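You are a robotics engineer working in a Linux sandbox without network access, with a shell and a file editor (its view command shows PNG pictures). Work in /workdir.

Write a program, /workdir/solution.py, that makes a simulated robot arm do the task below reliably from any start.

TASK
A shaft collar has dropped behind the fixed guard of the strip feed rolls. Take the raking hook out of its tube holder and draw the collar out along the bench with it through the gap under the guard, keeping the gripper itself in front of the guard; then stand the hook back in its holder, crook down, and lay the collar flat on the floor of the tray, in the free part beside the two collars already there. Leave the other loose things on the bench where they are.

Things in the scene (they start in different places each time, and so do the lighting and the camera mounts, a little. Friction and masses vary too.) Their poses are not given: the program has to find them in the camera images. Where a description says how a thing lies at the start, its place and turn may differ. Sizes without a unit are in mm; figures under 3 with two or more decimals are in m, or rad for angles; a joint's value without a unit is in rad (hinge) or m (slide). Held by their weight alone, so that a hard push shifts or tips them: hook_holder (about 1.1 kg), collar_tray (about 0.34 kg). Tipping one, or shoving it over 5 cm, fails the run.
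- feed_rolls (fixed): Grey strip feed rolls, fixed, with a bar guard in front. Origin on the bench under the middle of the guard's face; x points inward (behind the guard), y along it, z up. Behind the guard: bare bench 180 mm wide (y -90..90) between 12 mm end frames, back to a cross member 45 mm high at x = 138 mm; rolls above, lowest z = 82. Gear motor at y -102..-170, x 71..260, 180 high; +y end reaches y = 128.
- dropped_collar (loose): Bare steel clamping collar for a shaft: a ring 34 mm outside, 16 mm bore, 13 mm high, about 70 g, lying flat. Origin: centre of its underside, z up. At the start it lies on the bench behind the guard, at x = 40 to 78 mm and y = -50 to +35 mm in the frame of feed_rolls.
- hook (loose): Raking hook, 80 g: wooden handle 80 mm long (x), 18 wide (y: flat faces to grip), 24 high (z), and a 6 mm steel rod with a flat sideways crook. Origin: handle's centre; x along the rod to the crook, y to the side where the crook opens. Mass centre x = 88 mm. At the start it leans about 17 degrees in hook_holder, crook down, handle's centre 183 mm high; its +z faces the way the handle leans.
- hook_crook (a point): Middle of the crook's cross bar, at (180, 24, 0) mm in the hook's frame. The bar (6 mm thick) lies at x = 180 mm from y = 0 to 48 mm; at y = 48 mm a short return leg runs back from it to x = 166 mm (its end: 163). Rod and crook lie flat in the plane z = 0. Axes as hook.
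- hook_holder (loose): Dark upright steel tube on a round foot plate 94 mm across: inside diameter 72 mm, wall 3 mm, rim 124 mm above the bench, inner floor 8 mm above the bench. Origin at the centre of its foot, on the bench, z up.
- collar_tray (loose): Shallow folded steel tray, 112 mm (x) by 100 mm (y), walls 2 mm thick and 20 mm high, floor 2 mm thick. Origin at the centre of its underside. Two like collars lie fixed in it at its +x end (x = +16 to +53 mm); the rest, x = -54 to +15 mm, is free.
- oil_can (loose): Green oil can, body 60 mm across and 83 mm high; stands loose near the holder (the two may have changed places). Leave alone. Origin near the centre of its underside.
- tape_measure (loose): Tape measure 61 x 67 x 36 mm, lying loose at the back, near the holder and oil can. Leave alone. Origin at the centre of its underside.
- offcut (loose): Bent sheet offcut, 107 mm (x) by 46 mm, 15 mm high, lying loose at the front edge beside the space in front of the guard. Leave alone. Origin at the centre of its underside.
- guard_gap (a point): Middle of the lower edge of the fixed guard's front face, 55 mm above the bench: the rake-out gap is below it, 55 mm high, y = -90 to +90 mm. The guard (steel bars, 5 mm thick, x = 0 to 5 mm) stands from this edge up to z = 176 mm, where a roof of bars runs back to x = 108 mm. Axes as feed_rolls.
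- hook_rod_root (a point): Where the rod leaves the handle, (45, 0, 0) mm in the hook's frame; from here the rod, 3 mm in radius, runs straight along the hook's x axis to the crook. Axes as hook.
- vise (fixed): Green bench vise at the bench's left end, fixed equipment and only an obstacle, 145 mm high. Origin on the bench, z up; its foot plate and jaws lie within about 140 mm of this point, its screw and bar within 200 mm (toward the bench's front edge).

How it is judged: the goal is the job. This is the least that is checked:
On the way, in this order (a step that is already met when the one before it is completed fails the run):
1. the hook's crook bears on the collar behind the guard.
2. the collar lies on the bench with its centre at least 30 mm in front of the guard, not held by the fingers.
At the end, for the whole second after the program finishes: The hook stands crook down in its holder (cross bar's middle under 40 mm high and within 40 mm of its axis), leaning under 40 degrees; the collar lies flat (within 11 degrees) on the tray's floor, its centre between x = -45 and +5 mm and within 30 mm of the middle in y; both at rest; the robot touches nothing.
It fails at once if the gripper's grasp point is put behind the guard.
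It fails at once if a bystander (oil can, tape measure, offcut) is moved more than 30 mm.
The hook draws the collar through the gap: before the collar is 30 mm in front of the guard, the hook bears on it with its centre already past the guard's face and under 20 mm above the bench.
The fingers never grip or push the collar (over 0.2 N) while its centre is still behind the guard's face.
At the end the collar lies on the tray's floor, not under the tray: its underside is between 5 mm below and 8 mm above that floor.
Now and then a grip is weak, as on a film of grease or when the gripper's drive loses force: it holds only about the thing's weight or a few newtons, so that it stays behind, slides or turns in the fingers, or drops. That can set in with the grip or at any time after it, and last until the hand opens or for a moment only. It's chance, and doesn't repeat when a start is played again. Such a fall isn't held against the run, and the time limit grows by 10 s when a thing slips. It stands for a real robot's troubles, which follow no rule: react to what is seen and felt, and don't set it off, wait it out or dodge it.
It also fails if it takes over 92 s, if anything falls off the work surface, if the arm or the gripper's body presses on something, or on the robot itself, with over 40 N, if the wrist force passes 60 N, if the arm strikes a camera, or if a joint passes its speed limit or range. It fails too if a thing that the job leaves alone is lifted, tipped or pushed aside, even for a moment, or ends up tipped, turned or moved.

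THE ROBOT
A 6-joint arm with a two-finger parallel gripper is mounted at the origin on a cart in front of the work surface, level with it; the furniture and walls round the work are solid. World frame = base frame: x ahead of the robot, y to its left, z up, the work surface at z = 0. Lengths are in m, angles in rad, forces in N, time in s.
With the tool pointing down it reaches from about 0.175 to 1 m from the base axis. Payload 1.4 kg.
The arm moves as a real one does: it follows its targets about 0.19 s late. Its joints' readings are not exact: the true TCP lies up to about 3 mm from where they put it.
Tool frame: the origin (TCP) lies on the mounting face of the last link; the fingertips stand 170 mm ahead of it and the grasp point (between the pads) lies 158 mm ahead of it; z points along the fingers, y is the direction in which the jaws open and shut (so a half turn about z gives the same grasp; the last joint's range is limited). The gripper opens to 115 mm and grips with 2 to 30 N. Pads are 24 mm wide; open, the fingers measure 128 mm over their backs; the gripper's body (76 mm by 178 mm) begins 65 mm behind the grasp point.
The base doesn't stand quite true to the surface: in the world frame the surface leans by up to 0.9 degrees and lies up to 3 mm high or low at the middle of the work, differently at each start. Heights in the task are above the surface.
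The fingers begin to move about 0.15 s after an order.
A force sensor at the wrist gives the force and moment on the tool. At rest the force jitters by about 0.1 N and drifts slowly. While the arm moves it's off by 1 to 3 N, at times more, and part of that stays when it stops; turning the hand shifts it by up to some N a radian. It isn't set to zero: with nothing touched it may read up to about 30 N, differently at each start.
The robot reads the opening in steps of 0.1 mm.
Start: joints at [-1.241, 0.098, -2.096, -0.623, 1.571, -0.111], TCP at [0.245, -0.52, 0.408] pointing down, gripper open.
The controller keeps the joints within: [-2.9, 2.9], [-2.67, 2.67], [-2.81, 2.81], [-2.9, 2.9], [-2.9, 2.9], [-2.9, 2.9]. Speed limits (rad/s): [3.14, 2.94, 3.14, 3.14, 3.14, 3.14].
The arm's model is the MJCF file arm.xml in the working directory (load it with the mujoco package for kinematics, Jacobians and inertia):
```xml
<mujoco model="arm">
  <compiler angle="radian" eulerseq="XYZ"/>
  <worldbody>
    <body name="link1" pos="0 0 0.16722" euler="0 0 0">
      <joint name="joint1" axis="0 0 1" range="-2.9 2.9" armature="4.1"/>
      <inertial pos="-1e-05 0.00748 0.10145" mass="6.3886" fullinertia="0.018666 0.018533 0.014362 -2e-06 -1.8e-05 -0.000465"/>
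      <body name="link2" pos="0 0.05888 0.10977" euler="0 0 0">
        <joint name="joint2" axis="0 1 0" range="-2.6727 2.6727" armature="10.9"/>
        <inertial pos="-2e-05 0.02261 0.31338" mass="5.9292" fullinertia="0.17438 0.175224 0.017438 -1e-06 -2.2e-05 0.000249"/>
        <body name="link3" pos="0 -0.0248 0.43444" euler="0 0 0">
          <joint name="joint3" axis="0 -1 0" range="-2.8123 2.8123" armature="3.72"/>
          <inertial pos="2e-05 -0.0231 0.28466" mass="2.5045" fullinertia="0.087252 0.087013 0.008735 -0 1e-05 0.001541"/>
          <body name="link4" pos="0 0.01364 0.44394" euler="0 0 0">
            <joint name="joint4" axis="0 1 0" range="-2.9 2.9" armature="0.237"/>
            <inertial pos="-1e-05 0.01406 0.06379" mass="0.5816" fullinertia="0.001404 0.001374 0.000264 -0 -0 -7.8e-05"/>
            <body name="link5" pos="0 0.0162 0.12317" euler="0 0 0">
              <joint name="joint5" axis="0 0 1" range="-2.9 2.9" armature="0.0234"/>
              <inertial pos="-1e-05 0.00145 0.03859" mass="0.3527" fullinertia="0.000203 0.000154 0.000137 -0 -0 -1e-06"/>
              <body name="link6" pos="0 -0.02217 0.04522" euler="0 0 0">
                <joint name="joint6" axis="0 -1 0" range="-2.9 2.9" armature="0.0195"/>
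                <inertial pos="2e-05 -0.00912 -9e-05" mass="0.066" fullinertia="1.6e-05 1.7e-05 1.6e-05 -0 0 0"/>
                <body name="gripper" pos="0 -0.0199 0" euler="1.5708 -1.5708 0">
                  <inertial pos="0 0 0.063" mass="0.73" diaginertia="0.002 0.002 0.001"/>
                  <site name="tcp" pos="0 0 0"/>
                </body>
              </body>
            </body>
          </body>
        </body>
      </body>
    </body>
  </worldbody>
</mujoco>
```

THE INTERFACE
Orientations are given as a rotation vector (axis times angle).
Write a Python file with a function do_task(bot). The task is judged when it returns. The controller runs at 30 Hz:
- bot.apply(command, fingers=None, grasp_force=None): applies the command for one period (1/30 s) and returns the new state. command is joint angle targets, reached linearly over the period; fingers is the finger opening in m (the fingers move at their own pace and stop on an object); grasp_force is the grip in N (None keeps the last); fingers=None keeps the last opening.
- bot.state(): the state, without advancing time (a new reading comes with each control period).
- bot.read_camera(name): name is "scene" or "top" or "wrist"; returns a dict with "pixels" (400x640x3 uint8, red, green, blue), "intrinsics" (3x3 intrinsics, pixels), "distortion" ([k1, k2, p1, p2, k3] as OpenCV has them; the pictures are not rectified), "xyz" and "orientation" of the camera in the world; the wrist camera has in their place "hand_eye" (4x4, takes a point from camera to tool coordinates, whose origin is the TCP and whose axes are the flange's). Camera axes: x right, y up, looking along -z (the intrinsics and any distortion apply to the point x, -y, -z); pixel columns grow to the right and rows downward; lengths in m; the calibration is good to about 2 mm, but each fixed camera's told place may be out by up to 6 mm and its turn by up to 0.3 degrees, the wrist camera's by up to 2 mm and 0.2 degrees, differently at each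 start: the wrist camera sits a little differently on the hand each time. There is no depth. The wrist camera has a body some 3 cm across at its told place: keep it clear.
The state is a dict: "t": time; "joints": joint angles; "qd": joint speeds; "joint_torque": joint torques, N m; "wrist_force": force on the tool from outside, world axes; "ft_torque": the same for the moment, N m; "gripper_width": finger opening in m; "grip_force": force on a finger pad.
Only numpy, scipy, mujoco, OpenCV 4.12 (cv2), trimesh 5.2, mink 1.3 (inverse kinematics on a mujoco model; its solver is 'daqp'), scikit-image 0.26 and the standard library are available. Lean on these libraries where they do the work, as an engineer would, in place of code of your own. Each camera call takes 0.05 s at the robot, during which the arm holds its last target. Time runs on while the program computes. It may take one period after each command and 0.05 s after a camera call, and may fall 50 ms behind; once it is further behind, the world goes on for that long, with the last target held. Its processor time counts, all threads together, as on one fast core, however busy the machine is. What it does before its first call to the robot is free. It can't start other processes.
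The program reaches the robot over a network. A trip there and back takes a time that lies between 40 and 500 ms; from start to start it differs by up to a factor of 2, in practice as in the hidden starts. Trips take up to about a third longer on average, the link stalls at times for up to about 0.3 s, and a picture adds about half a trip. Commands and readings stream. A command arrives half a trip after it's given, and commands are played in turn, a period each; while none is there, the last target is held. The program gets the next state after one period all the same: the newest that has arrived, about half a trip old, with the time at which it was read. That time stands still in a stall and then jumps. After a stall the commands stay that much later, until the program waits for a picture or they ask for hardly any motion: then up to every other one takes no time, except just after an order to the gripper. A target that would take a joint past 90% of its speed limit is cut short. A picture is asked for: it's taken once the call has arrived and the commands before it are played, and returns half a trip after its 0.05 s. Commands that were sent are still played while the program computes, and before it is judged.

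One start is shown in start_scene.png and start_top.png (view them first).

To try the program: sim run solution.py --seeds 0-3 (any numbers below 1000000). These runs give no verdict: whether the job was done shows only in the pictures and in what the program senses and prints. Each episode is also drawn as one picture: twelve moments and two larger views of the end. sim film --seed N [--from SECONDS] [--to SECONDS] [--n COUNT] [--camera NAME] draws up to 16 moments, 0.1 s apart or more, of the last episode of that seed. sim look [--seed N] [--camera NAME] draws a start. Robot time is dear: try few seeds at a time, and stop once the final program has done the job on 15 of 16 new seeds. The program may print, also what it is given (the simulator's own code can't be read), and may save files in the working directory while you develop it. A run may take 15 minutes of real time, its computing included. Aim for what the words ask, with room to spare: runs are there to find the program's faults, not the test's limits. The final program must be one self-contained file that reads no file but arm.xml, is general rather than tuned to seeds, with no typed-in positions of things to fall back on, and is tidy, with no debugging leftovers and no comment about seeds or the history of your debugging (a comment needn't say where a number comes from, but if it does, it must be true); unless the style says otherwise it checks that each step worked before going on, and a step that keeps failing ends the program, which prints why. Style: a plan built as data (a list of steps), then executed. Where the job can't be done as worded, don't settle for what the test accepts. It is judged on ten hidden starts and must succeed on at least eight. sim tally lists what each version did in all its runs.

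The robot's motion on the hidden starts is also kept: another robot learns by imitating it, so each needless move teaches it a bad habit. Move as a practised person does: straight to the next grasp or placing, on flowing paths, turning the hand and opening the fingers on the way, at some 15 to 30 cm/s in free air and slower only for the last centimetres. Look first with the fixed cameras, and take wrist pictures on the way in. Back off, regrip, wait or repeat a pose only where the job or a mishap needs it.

```bash
cd /workdir; ls -la; cat arm.xml | head -5; sim --help; nproc
```

View /workdir/start_scene.png

View /workdir/start_top.png

```text
total 916
drwxr-xr-x  3 agent agent   4096 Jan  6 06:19 .
drwxr-xr-x 23 root  root    4096 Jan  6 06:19 ..
-rw-r--r--  1 agent agent   2082 Jan  1  1970 arm.xml
drwxr-xr-x  2 agent agent   4096 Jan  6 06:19 pics
-rw-r--r--  1 agent agent 441608 Jan  1  1970 start_scene.png
-rw-r--r--  1 agent agent 475374 Jan  1  1970 start_top.png
<mujoco model="arm">
  <compiler angle="radian" eulerseq="XYZ"/>
  <worldbody>
    <body name="link1" pos="0 0 0.16722" euler="0 0 0">
      <joint name="joint1" axis="0 0 1" range="-2.9 2.9" armature="4.1"/>
usage: sim [-h] {run,look,film,tally} ...

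positional arguments:
  {run,look,film,tally}

options:
  -h, --help            show this help message and exit
4
```

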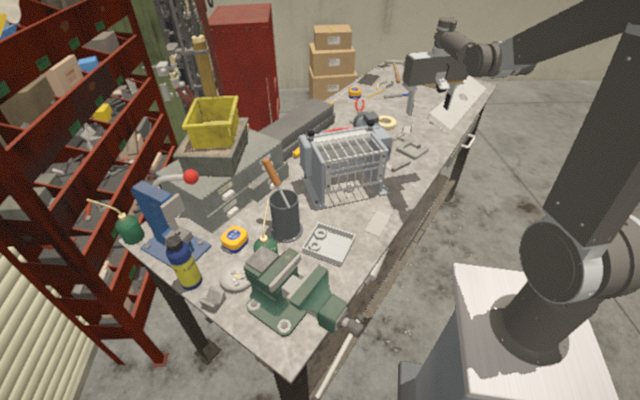

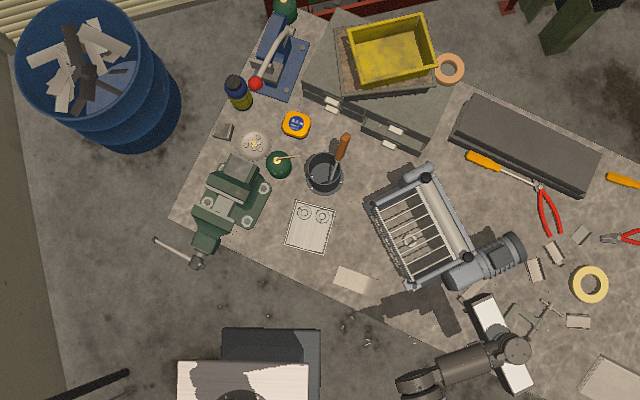

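```bash
cd /workdir; for c in run look film tally; do sim $c --help; done; ls pics; python -c "import matplotlib; print('mpl')"; python -V; pip list 2>/dev/null
```

```bash
cd /workdir; python -c "
import cv2
a=cv2.imread('start_top.png');print(a.shape)
cv2.imwrite('/tmp/a.png',cv2.resize(a[100:330,230:540],None,fx=4,fy=4,interpolation=cv2.INTER_CUBIC))
a=cv2.imread('start_scene.png')
cv2.imwrite('/tmp/b.png',cv2.resize(a[100:300,200:440],None,fx=5,fy=5,interpolation=cv2.INTER_CUBIC))"
```

View /tmp/a.png

View /tmp/b.png

```text
usage: sim run [-h] [--seeds SEEDS] [--film] program

positional arguments:
  program

options:
  -h, --help     show this help message and exit
  --seeds SEEDS
  --film
usage: sim look [-h] [--seed SEED] [--camera CAMERA]

options:
  -h, --help       show this help message and exit
  --seed SEED
  --camera CAMERA
usage: sim film [-h] [--seed SEED] [--from START] [--to STOP] [--n N]
                [--camera CAMERA]

options:
  -h, --help       show this help message and exit
  --seed SEED
  --from START
  --to STOP
  --n N
  --camera CAMERA
usage: sim tally [-h] [program]

positional arguments:
  program

options:
  -h, --help  show this help message and exit
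Python 3.13.15
Traceback (most recent call last):
  File "<string>", line 1, in <module>
    import matplotlib; print('mpl')
    ^^^^^^^^^^^^^^^^^
ModuleNotFoundError: No module named 'matplotlib'
```

```text
(400, 640, 3)
```

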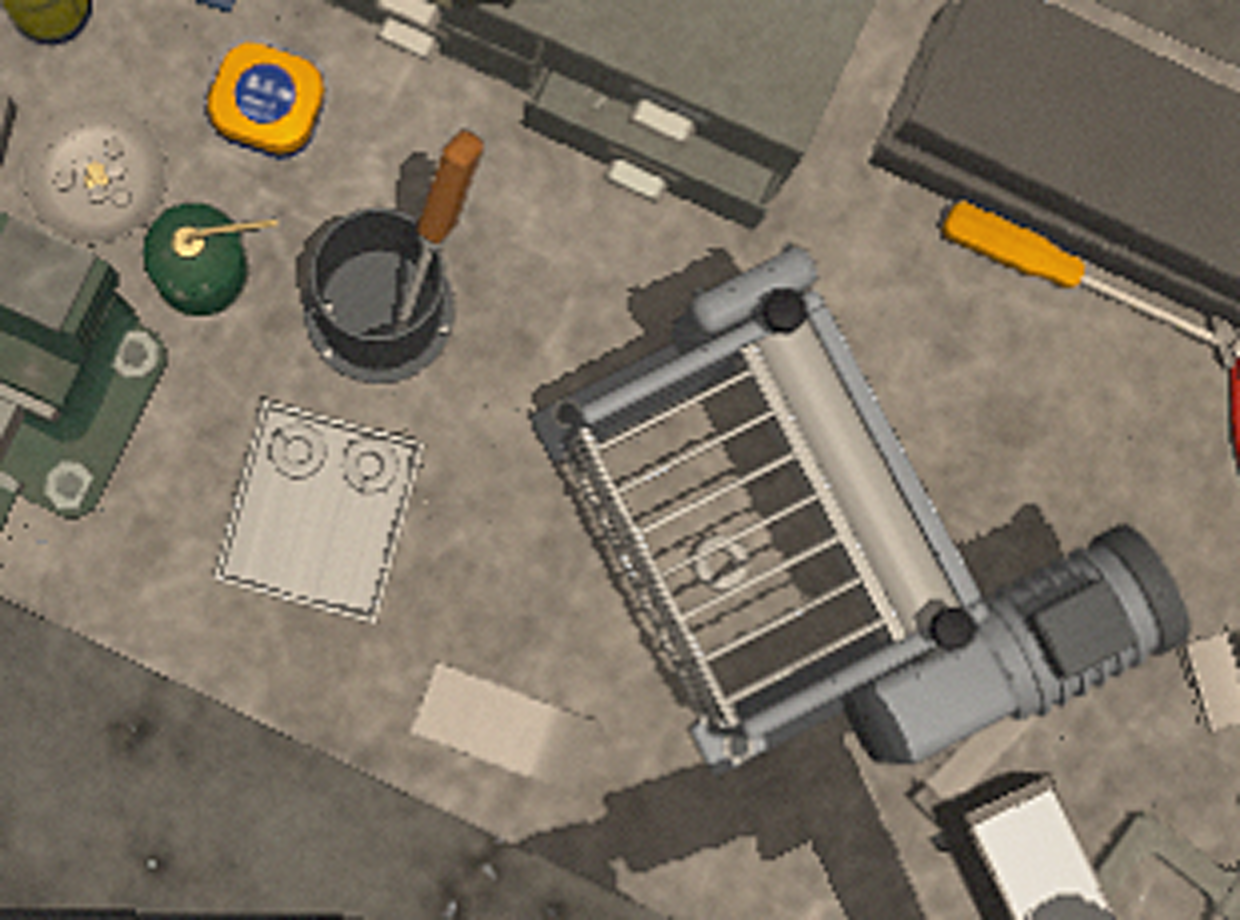

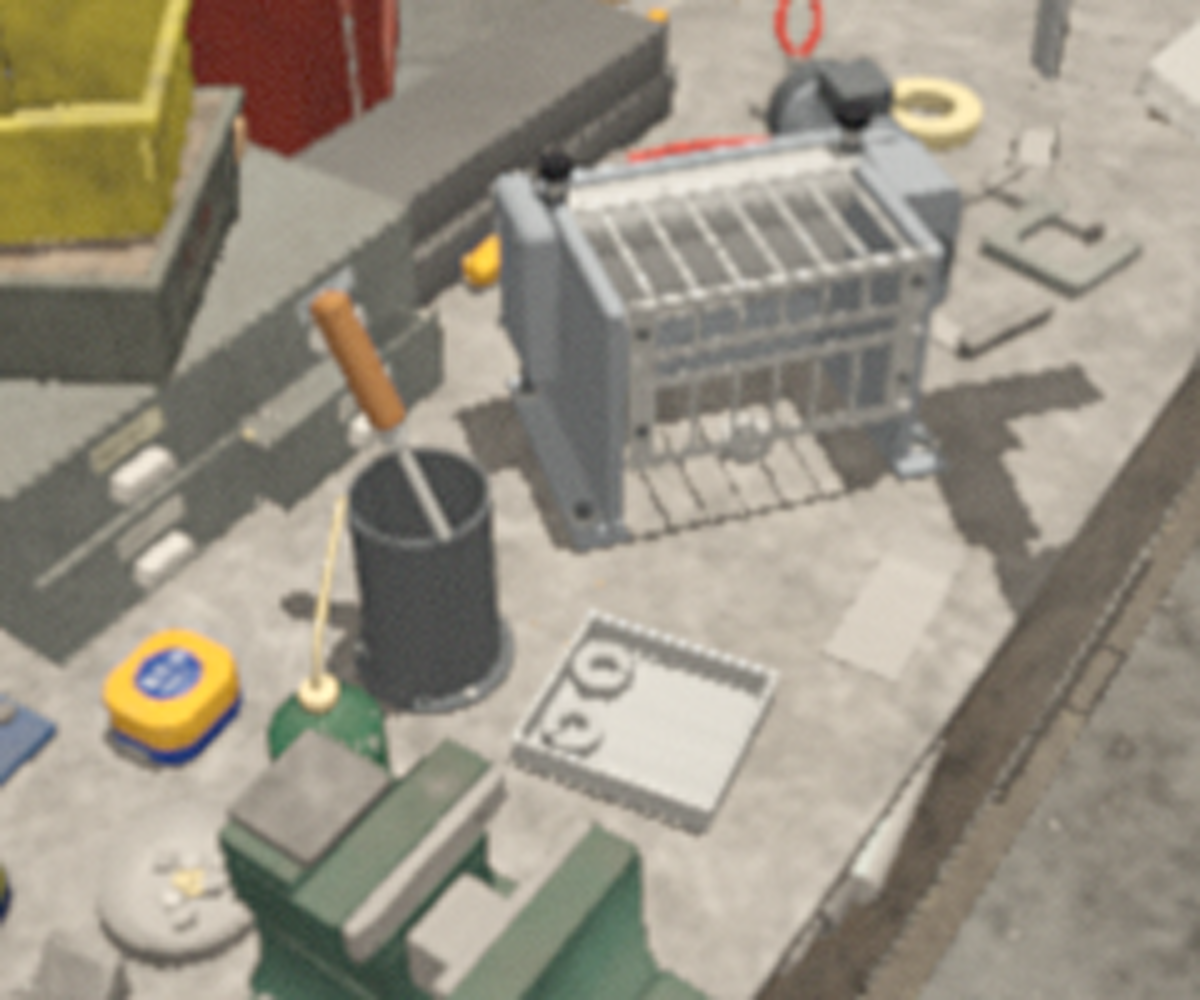

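```bash
cd /workdir; mkdir -p data; cat > cap.py <<'E'
import pickle,os,time,numpy as np
def do_task(bot):
    d={n:bot.read_camera(n) for n in ("scene","top","wrist")}
    d['state']=bot.state()
    for n in ("scene","top","wrist"):
        print(n,{k:np.round(v,4).tolist() for k,v in d[n].items() if k!='pixels'})
    print(d['state'])
    pickle.dump(d,open('data/cap_%d.pkl'%(time.time()*1000),'wb'))
E
time sim run cap.py --seeds 0-7; ls data pics
```

```text
seed 0: ran (1.66 s)
  peaks (forces smoothed over 0.04 s; joint_speed as a share of its limit): {'wrist_N': 0.04, 'joint_speed': 0.0}
  printed:
    scene {'intrinsics': [[325.8713, 0.0, 310.4053], [0.0, 325.8713, 198.7213], [0.0, 0.0, 1.0]], 'distortion': [-0.0615, 0.0, 0.0, 0.0, 0.0], 'xyz': [0.3851, 0.3834, 0.7037], 'orientation': [0.1329, -1.1785, -2.7344]}
    top {'intrinsics': [[593.6541, 0.0, 320.2637], [0.0, 593.6541, 198.4797], [0.0, 0.0, 1.0]], 'distortion': [-0.0917, 0.0, 0.0, 0.0, 0.0], 'xyz': [0.3862, -0.1948, 1.4363], 'orientation': [0.0967, -0.0864, -1.5666]}
    wrist {'intrinsics': [[298.286, 0.0, 321.8584], [0.0, 298.286, 200.4961], [0.0, 0.0, 1.0]], 'distortion': [-0.0232, 0.0, 0.0, 0.0, 0.0], 'hand_eye': [[-0.0002, 0.9671, 0.2543, 0.0674], [1.0, 0.0005, -0.0009, -0.0197], [-0.001, 0.2543, -0.9671, 0.0197], [0.0, 0.0, 0.0, 1.0]]}
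    {'t': 0.3417, 'joints': array([-1.24139579,  0.09792105, -2.0971618 , -0.62242019,  1.57080129,
           -0.11139363]), 'qd': array([-0.00050261,  0.00026294,  0.00075306,  0.00176688,  0.00040485,
            0.00054352]), 'joint_torque': array([-9.40872278e-02, -2.08331284e+01,  1.41775484e+01, -2.28748746e+00,
            8.98476952e-04,  9.21071005e-03]), 'wrist_force': array([  6.02576358,  12.00526553, -19.91634834]), 'ft_torque': array([ 0.3814237 , -0.01320127,  0.10860698]), 'grip_force': 0.0, 'gripper_width': 0.115147}
seed 1: ran (1.63 s)
  peaks (forces smoothed over 0.04 s; joint_speed as a share of its limit): {'wrist_N': 0.02, 'joint_speed': 0.0}
  printed:
    scene {'intrinsics': [[325.8713, 0.0, 310.4053], [0.0, 325.8713, 198.7213], [0.0, 0.0, 1.0]], 'distortion': [-0.0615, 0.0, 0.0, 0.0, 0.0], 'xyz': [0.4098, 0.4082, 0.6996], 'orientation': [0.1292, -1.1472, -2.6738]}
    top {'intrinsics': [[593.6541, 0.0, 320.2637], [0.0, 593.6541, 198.4797], [0.0, 0.0, 1.0]], 'distortion': [-0.0917, 0.0, 0.0, 0.0, 0.0], 'xyz': [0.4033, -0.1923, 1.4306], 'orientation': [0.0576, -0.0681, -1.5888]}
    wrist {'intrinsics': [[298.286, 0.0, 321.8584], [0.0, 298.286, 200.4961], [0.0, 0.0, 1.0]], 'distortion': [-0.0232, 0.0, 0.0, 0.0, 0.0], 'hand_eye': [[-0.0002, 0.9671, 0.2543, 0.0674], [1.0, 0.0005, -0.0009, -0.0197], [-0.001, 0.2543, -0.9671, 0.0197], [0.0, 0.0, 0.0, 1.0]]}
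    {'t': 0.3167, 'joints': array([-1.2414072 ,  0.09857834, -2.09715808, -0.62243867,  1.57079774,
           -0.11139481]), 'qd': array([-1.57877960e-04, -2.49641560e-04, -2.66271839e-04,  5.36070128e-04,
           -5.42333238e-05,  4.00329285e-05]), 'joint_torque': array([ 1.93954341e-01, -1.74579151e+01,  1.41146477e+01, -2.28294866e+00,
            8.82992265e-03,  8.94631049e-04]), 'wrist_force': array([  1.81765886, -11.22378109,  -5.08526906]), 'ft_torque': array([0.02181234, 0.01875544, 0.00401516]), 'grip_force': 0.0, 'gripper_width': 0.115147}
seed 2: ran (1.63 s)
  peaks (forces smoothed over 0.04 s; joint_speed as a share of its limit): {'wrist_N': 0.02, 'joint_speed': 0.0}
  printed:
    scene {'intrinsics': [[325.8713, 0.0, 310.4053], [0.0, 325.8713, 198.7213], [0.0, 0.0, 1.0]], 'distortion': [-0.0615, 0.0, 0.0, 0.0, 0.0], 'xyz': [0.3784, 0.3816, 0.7098], 'orientation': [0.1357, -1.1426, -2.6945]}
    top {'intrinsics': [[593.6541, 0.0, 320.2637], [0.0, 593.6541, 198.4797], [0.0, 0.0, 1.0]], 'distortion': [-0.0917, 0.0, 0.0, 0.0, 0.0], 'xyz': [0.368, -0.2162, 1.4568], 'orientation': [0.1031, -0.0796, -1.599]}
    wrist {'intrinsics': [[298.286, 0.0, 321.8584], [0.0, 298.286, 200.4961], [0.0, 0.0, 1.0]], 'distortion': [-0.0232, 0.0, 0.0, 0.0, 0.0], 'hand_eye': [[-0.0002, 0.9671, 0.2543, 0.0674], [1.0, 0.0005, -0.0009, -0.0197], [-0.001, 0.2543, -0.9671, 0.0197], [0.0, 0.0, 0.0, 1.0]]}
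    {'t': 0.3167, 'joints': array([-1.24139472,  0.09857228, -2.09570502, -0.62242056,  1.57080401,
           -0.11140235]), 'qd': array([-6.76866338e-04, -2.16845217e-05,  9.58511039e-06, -1.80192869e-03,
           -5.66003456e-04,  7.68151815e-04]), 'joint_torque': array([-1.50322702e-01, -1.73279115e+01,  1.53027884e+01, -2.28009825e+00,
           -1.10332175e-02,  6.93142670e-03]), 'wrist_force': array([ -0.37352022,  -4.51880853, -17.22549458]), 'ft_torque': array([ 0.12310153, -0.24444502,  0.0696283 ]), 'grip_force': 0.0, 'gripper_width': 0.115147}
seed 3: ran (1.67 s)
  peaks (forces smoothed over 0.04 s; joint_speed as a share of its limit): {'wrist_N': 0.02, 'joint_speed': 0.0}
  printed:
    scene {'intrinsics': [[325.8713, 0.0, 310.4053], [0.0, 325.8713, 198.7213], [0.0, 0.0, 1.0]], 'distortion': [-0.0615, 0.0, 0.0, 0.0, 0.0], 'xyz': [0.3793, 0.3975, 0.707], 'orientation': [0.1379, -1.1524, -2.6822]}
    top {'intrinsics': [[593.6541, 0.0, 320.2637], [0.0, 593.6541, 198.4797], [0.0, 0.0, 1.0]], 'distortion': [-0.0917, 0.0, 0.0, 0.0, 0.0], 'xyz': [0.3655, -0.2077, 1.4482], 'orientation': [0.0962, -0.0842, -1.5817]}
    wrist {'intrinsics': [[298.286, 0.0, 321.8584], [0.0, 298.286, 200.4961], [0.0, 0.0, 1.0]], 'distortion': [-0.0232, 0.0, 0.0, 0.0, 0.0], 'hand_eye': [[-0.0002, 0.9671, 0.2543, 0.0674], [1.0, 0.0005, -0.0009, -0.0197], [-0.001, 0.2543, -0.9671, 0.0197], [0.0, 0.0, 0.0, 1.0]]}
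    {'t': 0.3417, 'joints': array([-1.24138559,  0.09858634, -2.09570067, -0.62243493,  1.57080467,
           -0.11139969]), 'qd': array([ 4.11024115e-04,  1.20884627e-04,  5.06571398e-04, -4.94186324e-04,
            6.89025415e-05, -1.09780882e-04]), 'joint_torque': array([-2.63186193e-01, -1.75956981e+01,  1.52162540e+01, -2.28119151e+00,
           -2.54473292e-02, -8.43154091e-03]), 'wrist_force': array([5.50638121, 0.04420421, 0.20164774]), 'ft_torque': array([-0.00234455, -0.07824034,  0.05448271]), 'grip_force': 0.0, 'gripper_width': 0.115147}
seed 4: ran (1.65 s)
  peaks (forces smoothed over 0.04 s; joint_speed as a share of its limit): {'wrist_N': 0.02, 'joint_speed': 0.0}
  printed:
    scene {'intrinsics': [[325.8713, 0.0, 310.4053], [0.0, 325.8713, 198.7213], [0.0, 0.0, 1.0]], 'distortion': [-0.0615, 0.0, 0.0, 0.0, 0.0], 'xyz': [0.4027, 0.4133, 0.7229], 'orientation': [0.113, -1.1537, -2.6819]}
    top {'intrinsics': [[593.6541, 0.0, 320.2637], [0.0, 593.6541, 198.4797], [0.0, 0.0, 1.0]], 'distortion': [-0.0917, 0.0, 0.0, 0.0, 0.0], 'xyz': [0.4003, -0.1915, 1.4298], 'orientation': [0.0792, -0.0945, -1.6013]}
    wrist {'intrinsics': [[298.286, 0.0, 321.8584], [0.0, 298.286, 200.4961], [0.0, 0.0, 1.0]], 'distortion': [-0.0232, 0.0, 0.0, 0.0, 0.0], 'hand_eye': [[-0.0002, 0.9671, 0.2543, 0.0674], [1.0, 0.0005, -0.0009, -0.0197], [-0.001, 0.2543, -0.9671, 0.0197], [0.0, 0.0, 0.0, 1.0]]}
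    {'t': 0.3333, 'joints': array([-1.24140508,  0.09857669, -2.09715366, -0.62243506,  1.57080177,
           -0.11140088]), 'qd': array([-1.29411642e-04,  9.91383512e-05, -5.70566418e-04, -1.47751218e-03,
            2.99267301e-04,  6.79300530e-05]), 'joint_torque': array([ 1.75915397e-01, -1.75432137e+01,  1.41001986e+01, -2.27909328e+00,
           -3.60163162e-04, -1.30439607e-02]), 'wrist_force': array([-13.75160249,  -1.22354059,  -4.12780996]), 'ft_torque': array([-0.05842178,  0.3969514 ,  0.08231694]), 'grip_force': 0.0, 'gripper_width': 0.115147}
seed 5: ran (1.63 s)
  peaks (forces smoothed over 0.04 s; joint_speed as a share of its limit): {'wrist_N': 0.02, 'joint_speed': 0.0}
  printed:
    scene {'intrinsics': [[325.8713, 0.0, 310.4053], [0.0, 325.8713, 198.7213], [0.0, 0.0, 1.0]], 'distortion': [-0.0615, 0.0, 0.0, 0.0, 0.0], 'xyz': [0.392, 0.4079, 0.7044], 'orientation': [0.1652, -1.183, -2.6616]}
    top {'intrinsics': [[593.6541, 0.0, 320.2637], [0.0, 593.6541, 198.4797], [0.0, 0.0, 1.0]], 'distortion': [-0.0917, 0.0, 0.0, 0.0, 0.0], 'xyz': [0.3626, -0.2139, 1.4548], 'orientation': [0.1057, -0.09, -1.589]}
    wrist {'intrinsics': [[298.286, 0.0, 321.8584], [0.0, 298.286, 200.4961], [0.0, 0.0, 1.0]], 'distortion': [-0.0232, 0.0, 0.0, 0.0, 0.0], 'hand_eye': [[-0.0002, 0.9671, 0.2543, 0.0674], [1.0, 0.0005, -0.0009, -0.0197], [-0.001, 0.2543, -0.9671, 0.0197], [0.0, 0.0, 0.0, 1.0]]}
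    {'t': 0.3167, 'joints': array([-1.24139954,  0.0979215 , -2.097171  , -0.62241742,  1.5708073 ,
           -0.11140159]), 'qd': array([ 1.17252152e-04,  1.38966651e-04, -4.76601877e-04, -8.80007481e-05,
            2.71127646e-04,  2.32321937e-04]), 'joint_torque': array([-1.37472916e-01, -2.07127301e+01,  1.42136234e+01, -2.28778583e+00,
           -2.29275647e-04, -2.35861036e-03]), 'wrist_force': array([  2.91051122, -14.17051479,  -2.71620668]), 'ft_torque': array([-0.95680953, -0.12267607, -0.38738374]), 'grip_force': 0.0, 'gripper_width': 0.115147}
seed 6: ran (1.63 s)
  peaks (forces smoothed over 0.04 s; joint_speed as a share of its limit): {'wrist_N': 0.02, 'joint_speed': 0.0}
  printed:
    scene {'intrinsics': [[325.8713, 0.0, 310.4053], [0.0, 325.8713, 198.7213], [0.0, 0.0, 1.0]], 'distortion': [-0.0615, 0.0, 0.0, 0.0, 0.0], 'xyz': [0.4104, 0.4152, 0.7267], 'orientation': [0.1322, -1.1746, -2.7078]}
    top {'intrinsics': [[593.6541, 0.0, 320.2637], [0.0, 593.6541, 198.4797], [0.0, 0.0, 1.0]], 'distortion': [-0.0917, 0.0, 0.0, 0.0, 0.0], 'xyz': [0.3856, -0.2176, 1.4605], 'orientation': [0.0828, -0.0732, -1.5459]}
    wrist {'intrinsics': [[298.286, 0.0, 321.8584], [0.0, 298.286, 200.4961], [0.0, 0.0, 1.0]], 'distortion': [-0.0232, 0.0, 0.0, 0.0, 0.0], 'hand_eye': [[-0.0002, 0.9671, 0.2543, 0.0674], [1.0, 0.0005, -0.0009, -0.0197], [-0.001, 0.2543, -0.9671, 0.0197], [0.0, 0.0, 0.0, 1.0]]}
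    {'t': 0.3167, 'joints': array([-1.24140307,  0.0979147 , -2.09716815, -0.62241997,  1.57079583,
           -0.11139528]), 'qd': array([ 2.26589097e-04,  4.91685969e-05, -4.63111686e-04,  6.63160334e-04,
            1.98962407e-04,  2.78035677e-04]), 'joint_torque': array([ 1.25020597e-01, -2.08722294e+01,  1.41703418e+01, -2.29504236e+00,
            3.04280995e-03, -4.02572779e-03]), 'wrist_force': array([-6.3458078, 15.7575648,  1.6727027]), 'ft_torque': array([ 0.47702201,  0.26491972, -0.4962561 ]), 'grip_force': 0.0, 'gripper_width': 0.115147}
seed 7: ran (1.73 s)
  peaks (forces smoothed over 0.04 s; joint_speed as a share of its limit): {'wrist_N': 0.02, 'joint_speed': 0.0}
  printed:
    scene {'intrinsics': [[325.8713, 0.0, 310.4053], [0.0, 325.8713, 198.7213], [0.0, 0.0, 1.0]], 'distortion': [-0.0615, 0.0, 0.0, 0.0, 0.0], 'xyz': [0.3661, 0.3874, 0.7005], 'orientation': [0.1773, -1.1923, -2.6566]}
    top {'intrinsics': [[593.6541, 0.0, 320.2637], [0.0, 593.6541, 198.4797], [0.0, 0.0, 1.0]], 'distortion': [-0.0917, 0.0, 0.0, 0.0, 0.0], 'xyz': [0.3769, -0.2019, 1.4262], 'orientation': [0.0723, -0.095, -1.5843]}
    wrist {'intrinsics': [[298.286, 0.0, 321.8584], [0.0, 298.286, 200.4961], [0.0, 0.0, 1.0]], 'distortion': [-0.0232, 0.0, 0.0, 0.0, 0.0], 'hand_eye': [[-0.0002, 0.9671, 0.2543, 0.0674], [1.0, 0.0005, -0.0009, -0.0197], [-0.001, 0.2543, -0.9671, 0.0197], [0.0, 0.0, 0.0, 1.0]]}
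    {'t': 0.4083, 'joints': array([-1.24139554,  0.0979201 , -2.09716322, -0.62242152,  1.57080143,
           -0.11140435]), 'qd': array([ 1.94659997e-04, -3.37800892e-05, -3.56681358e-05, -1.90179662e-03,
           -5.13668613e-04, -1.23902899e-03]), 'joint_torque': array([-2.47388951e-01, -2.08084363e+01,  1.41929277e+01, -2.28981882e+00,
           -1.58290220e-02,  5.50192994e-03]), 'wrist_force': array([  3.40757151, -11.0900096 ,   1.41624621]), 'ft_torque': array([-0.2560969 , -0.08767862, -0.11493085]), 'grip_force': 0.0, 'gripper_width': 0.115147}
8 run
data:
cap_1799216436100.pkl
cap_1799216436149.pkl
cap_1799216436178.pkl
cap_1799216436256.pkl
cap_1799216445618.pkl
cap_1799216445806.pkl
cap_1799216446512.pkl
cap_1799216446991.pkl

pics:

real	0m20.992s
user	0m0.036s
sys	0m0.016s
```

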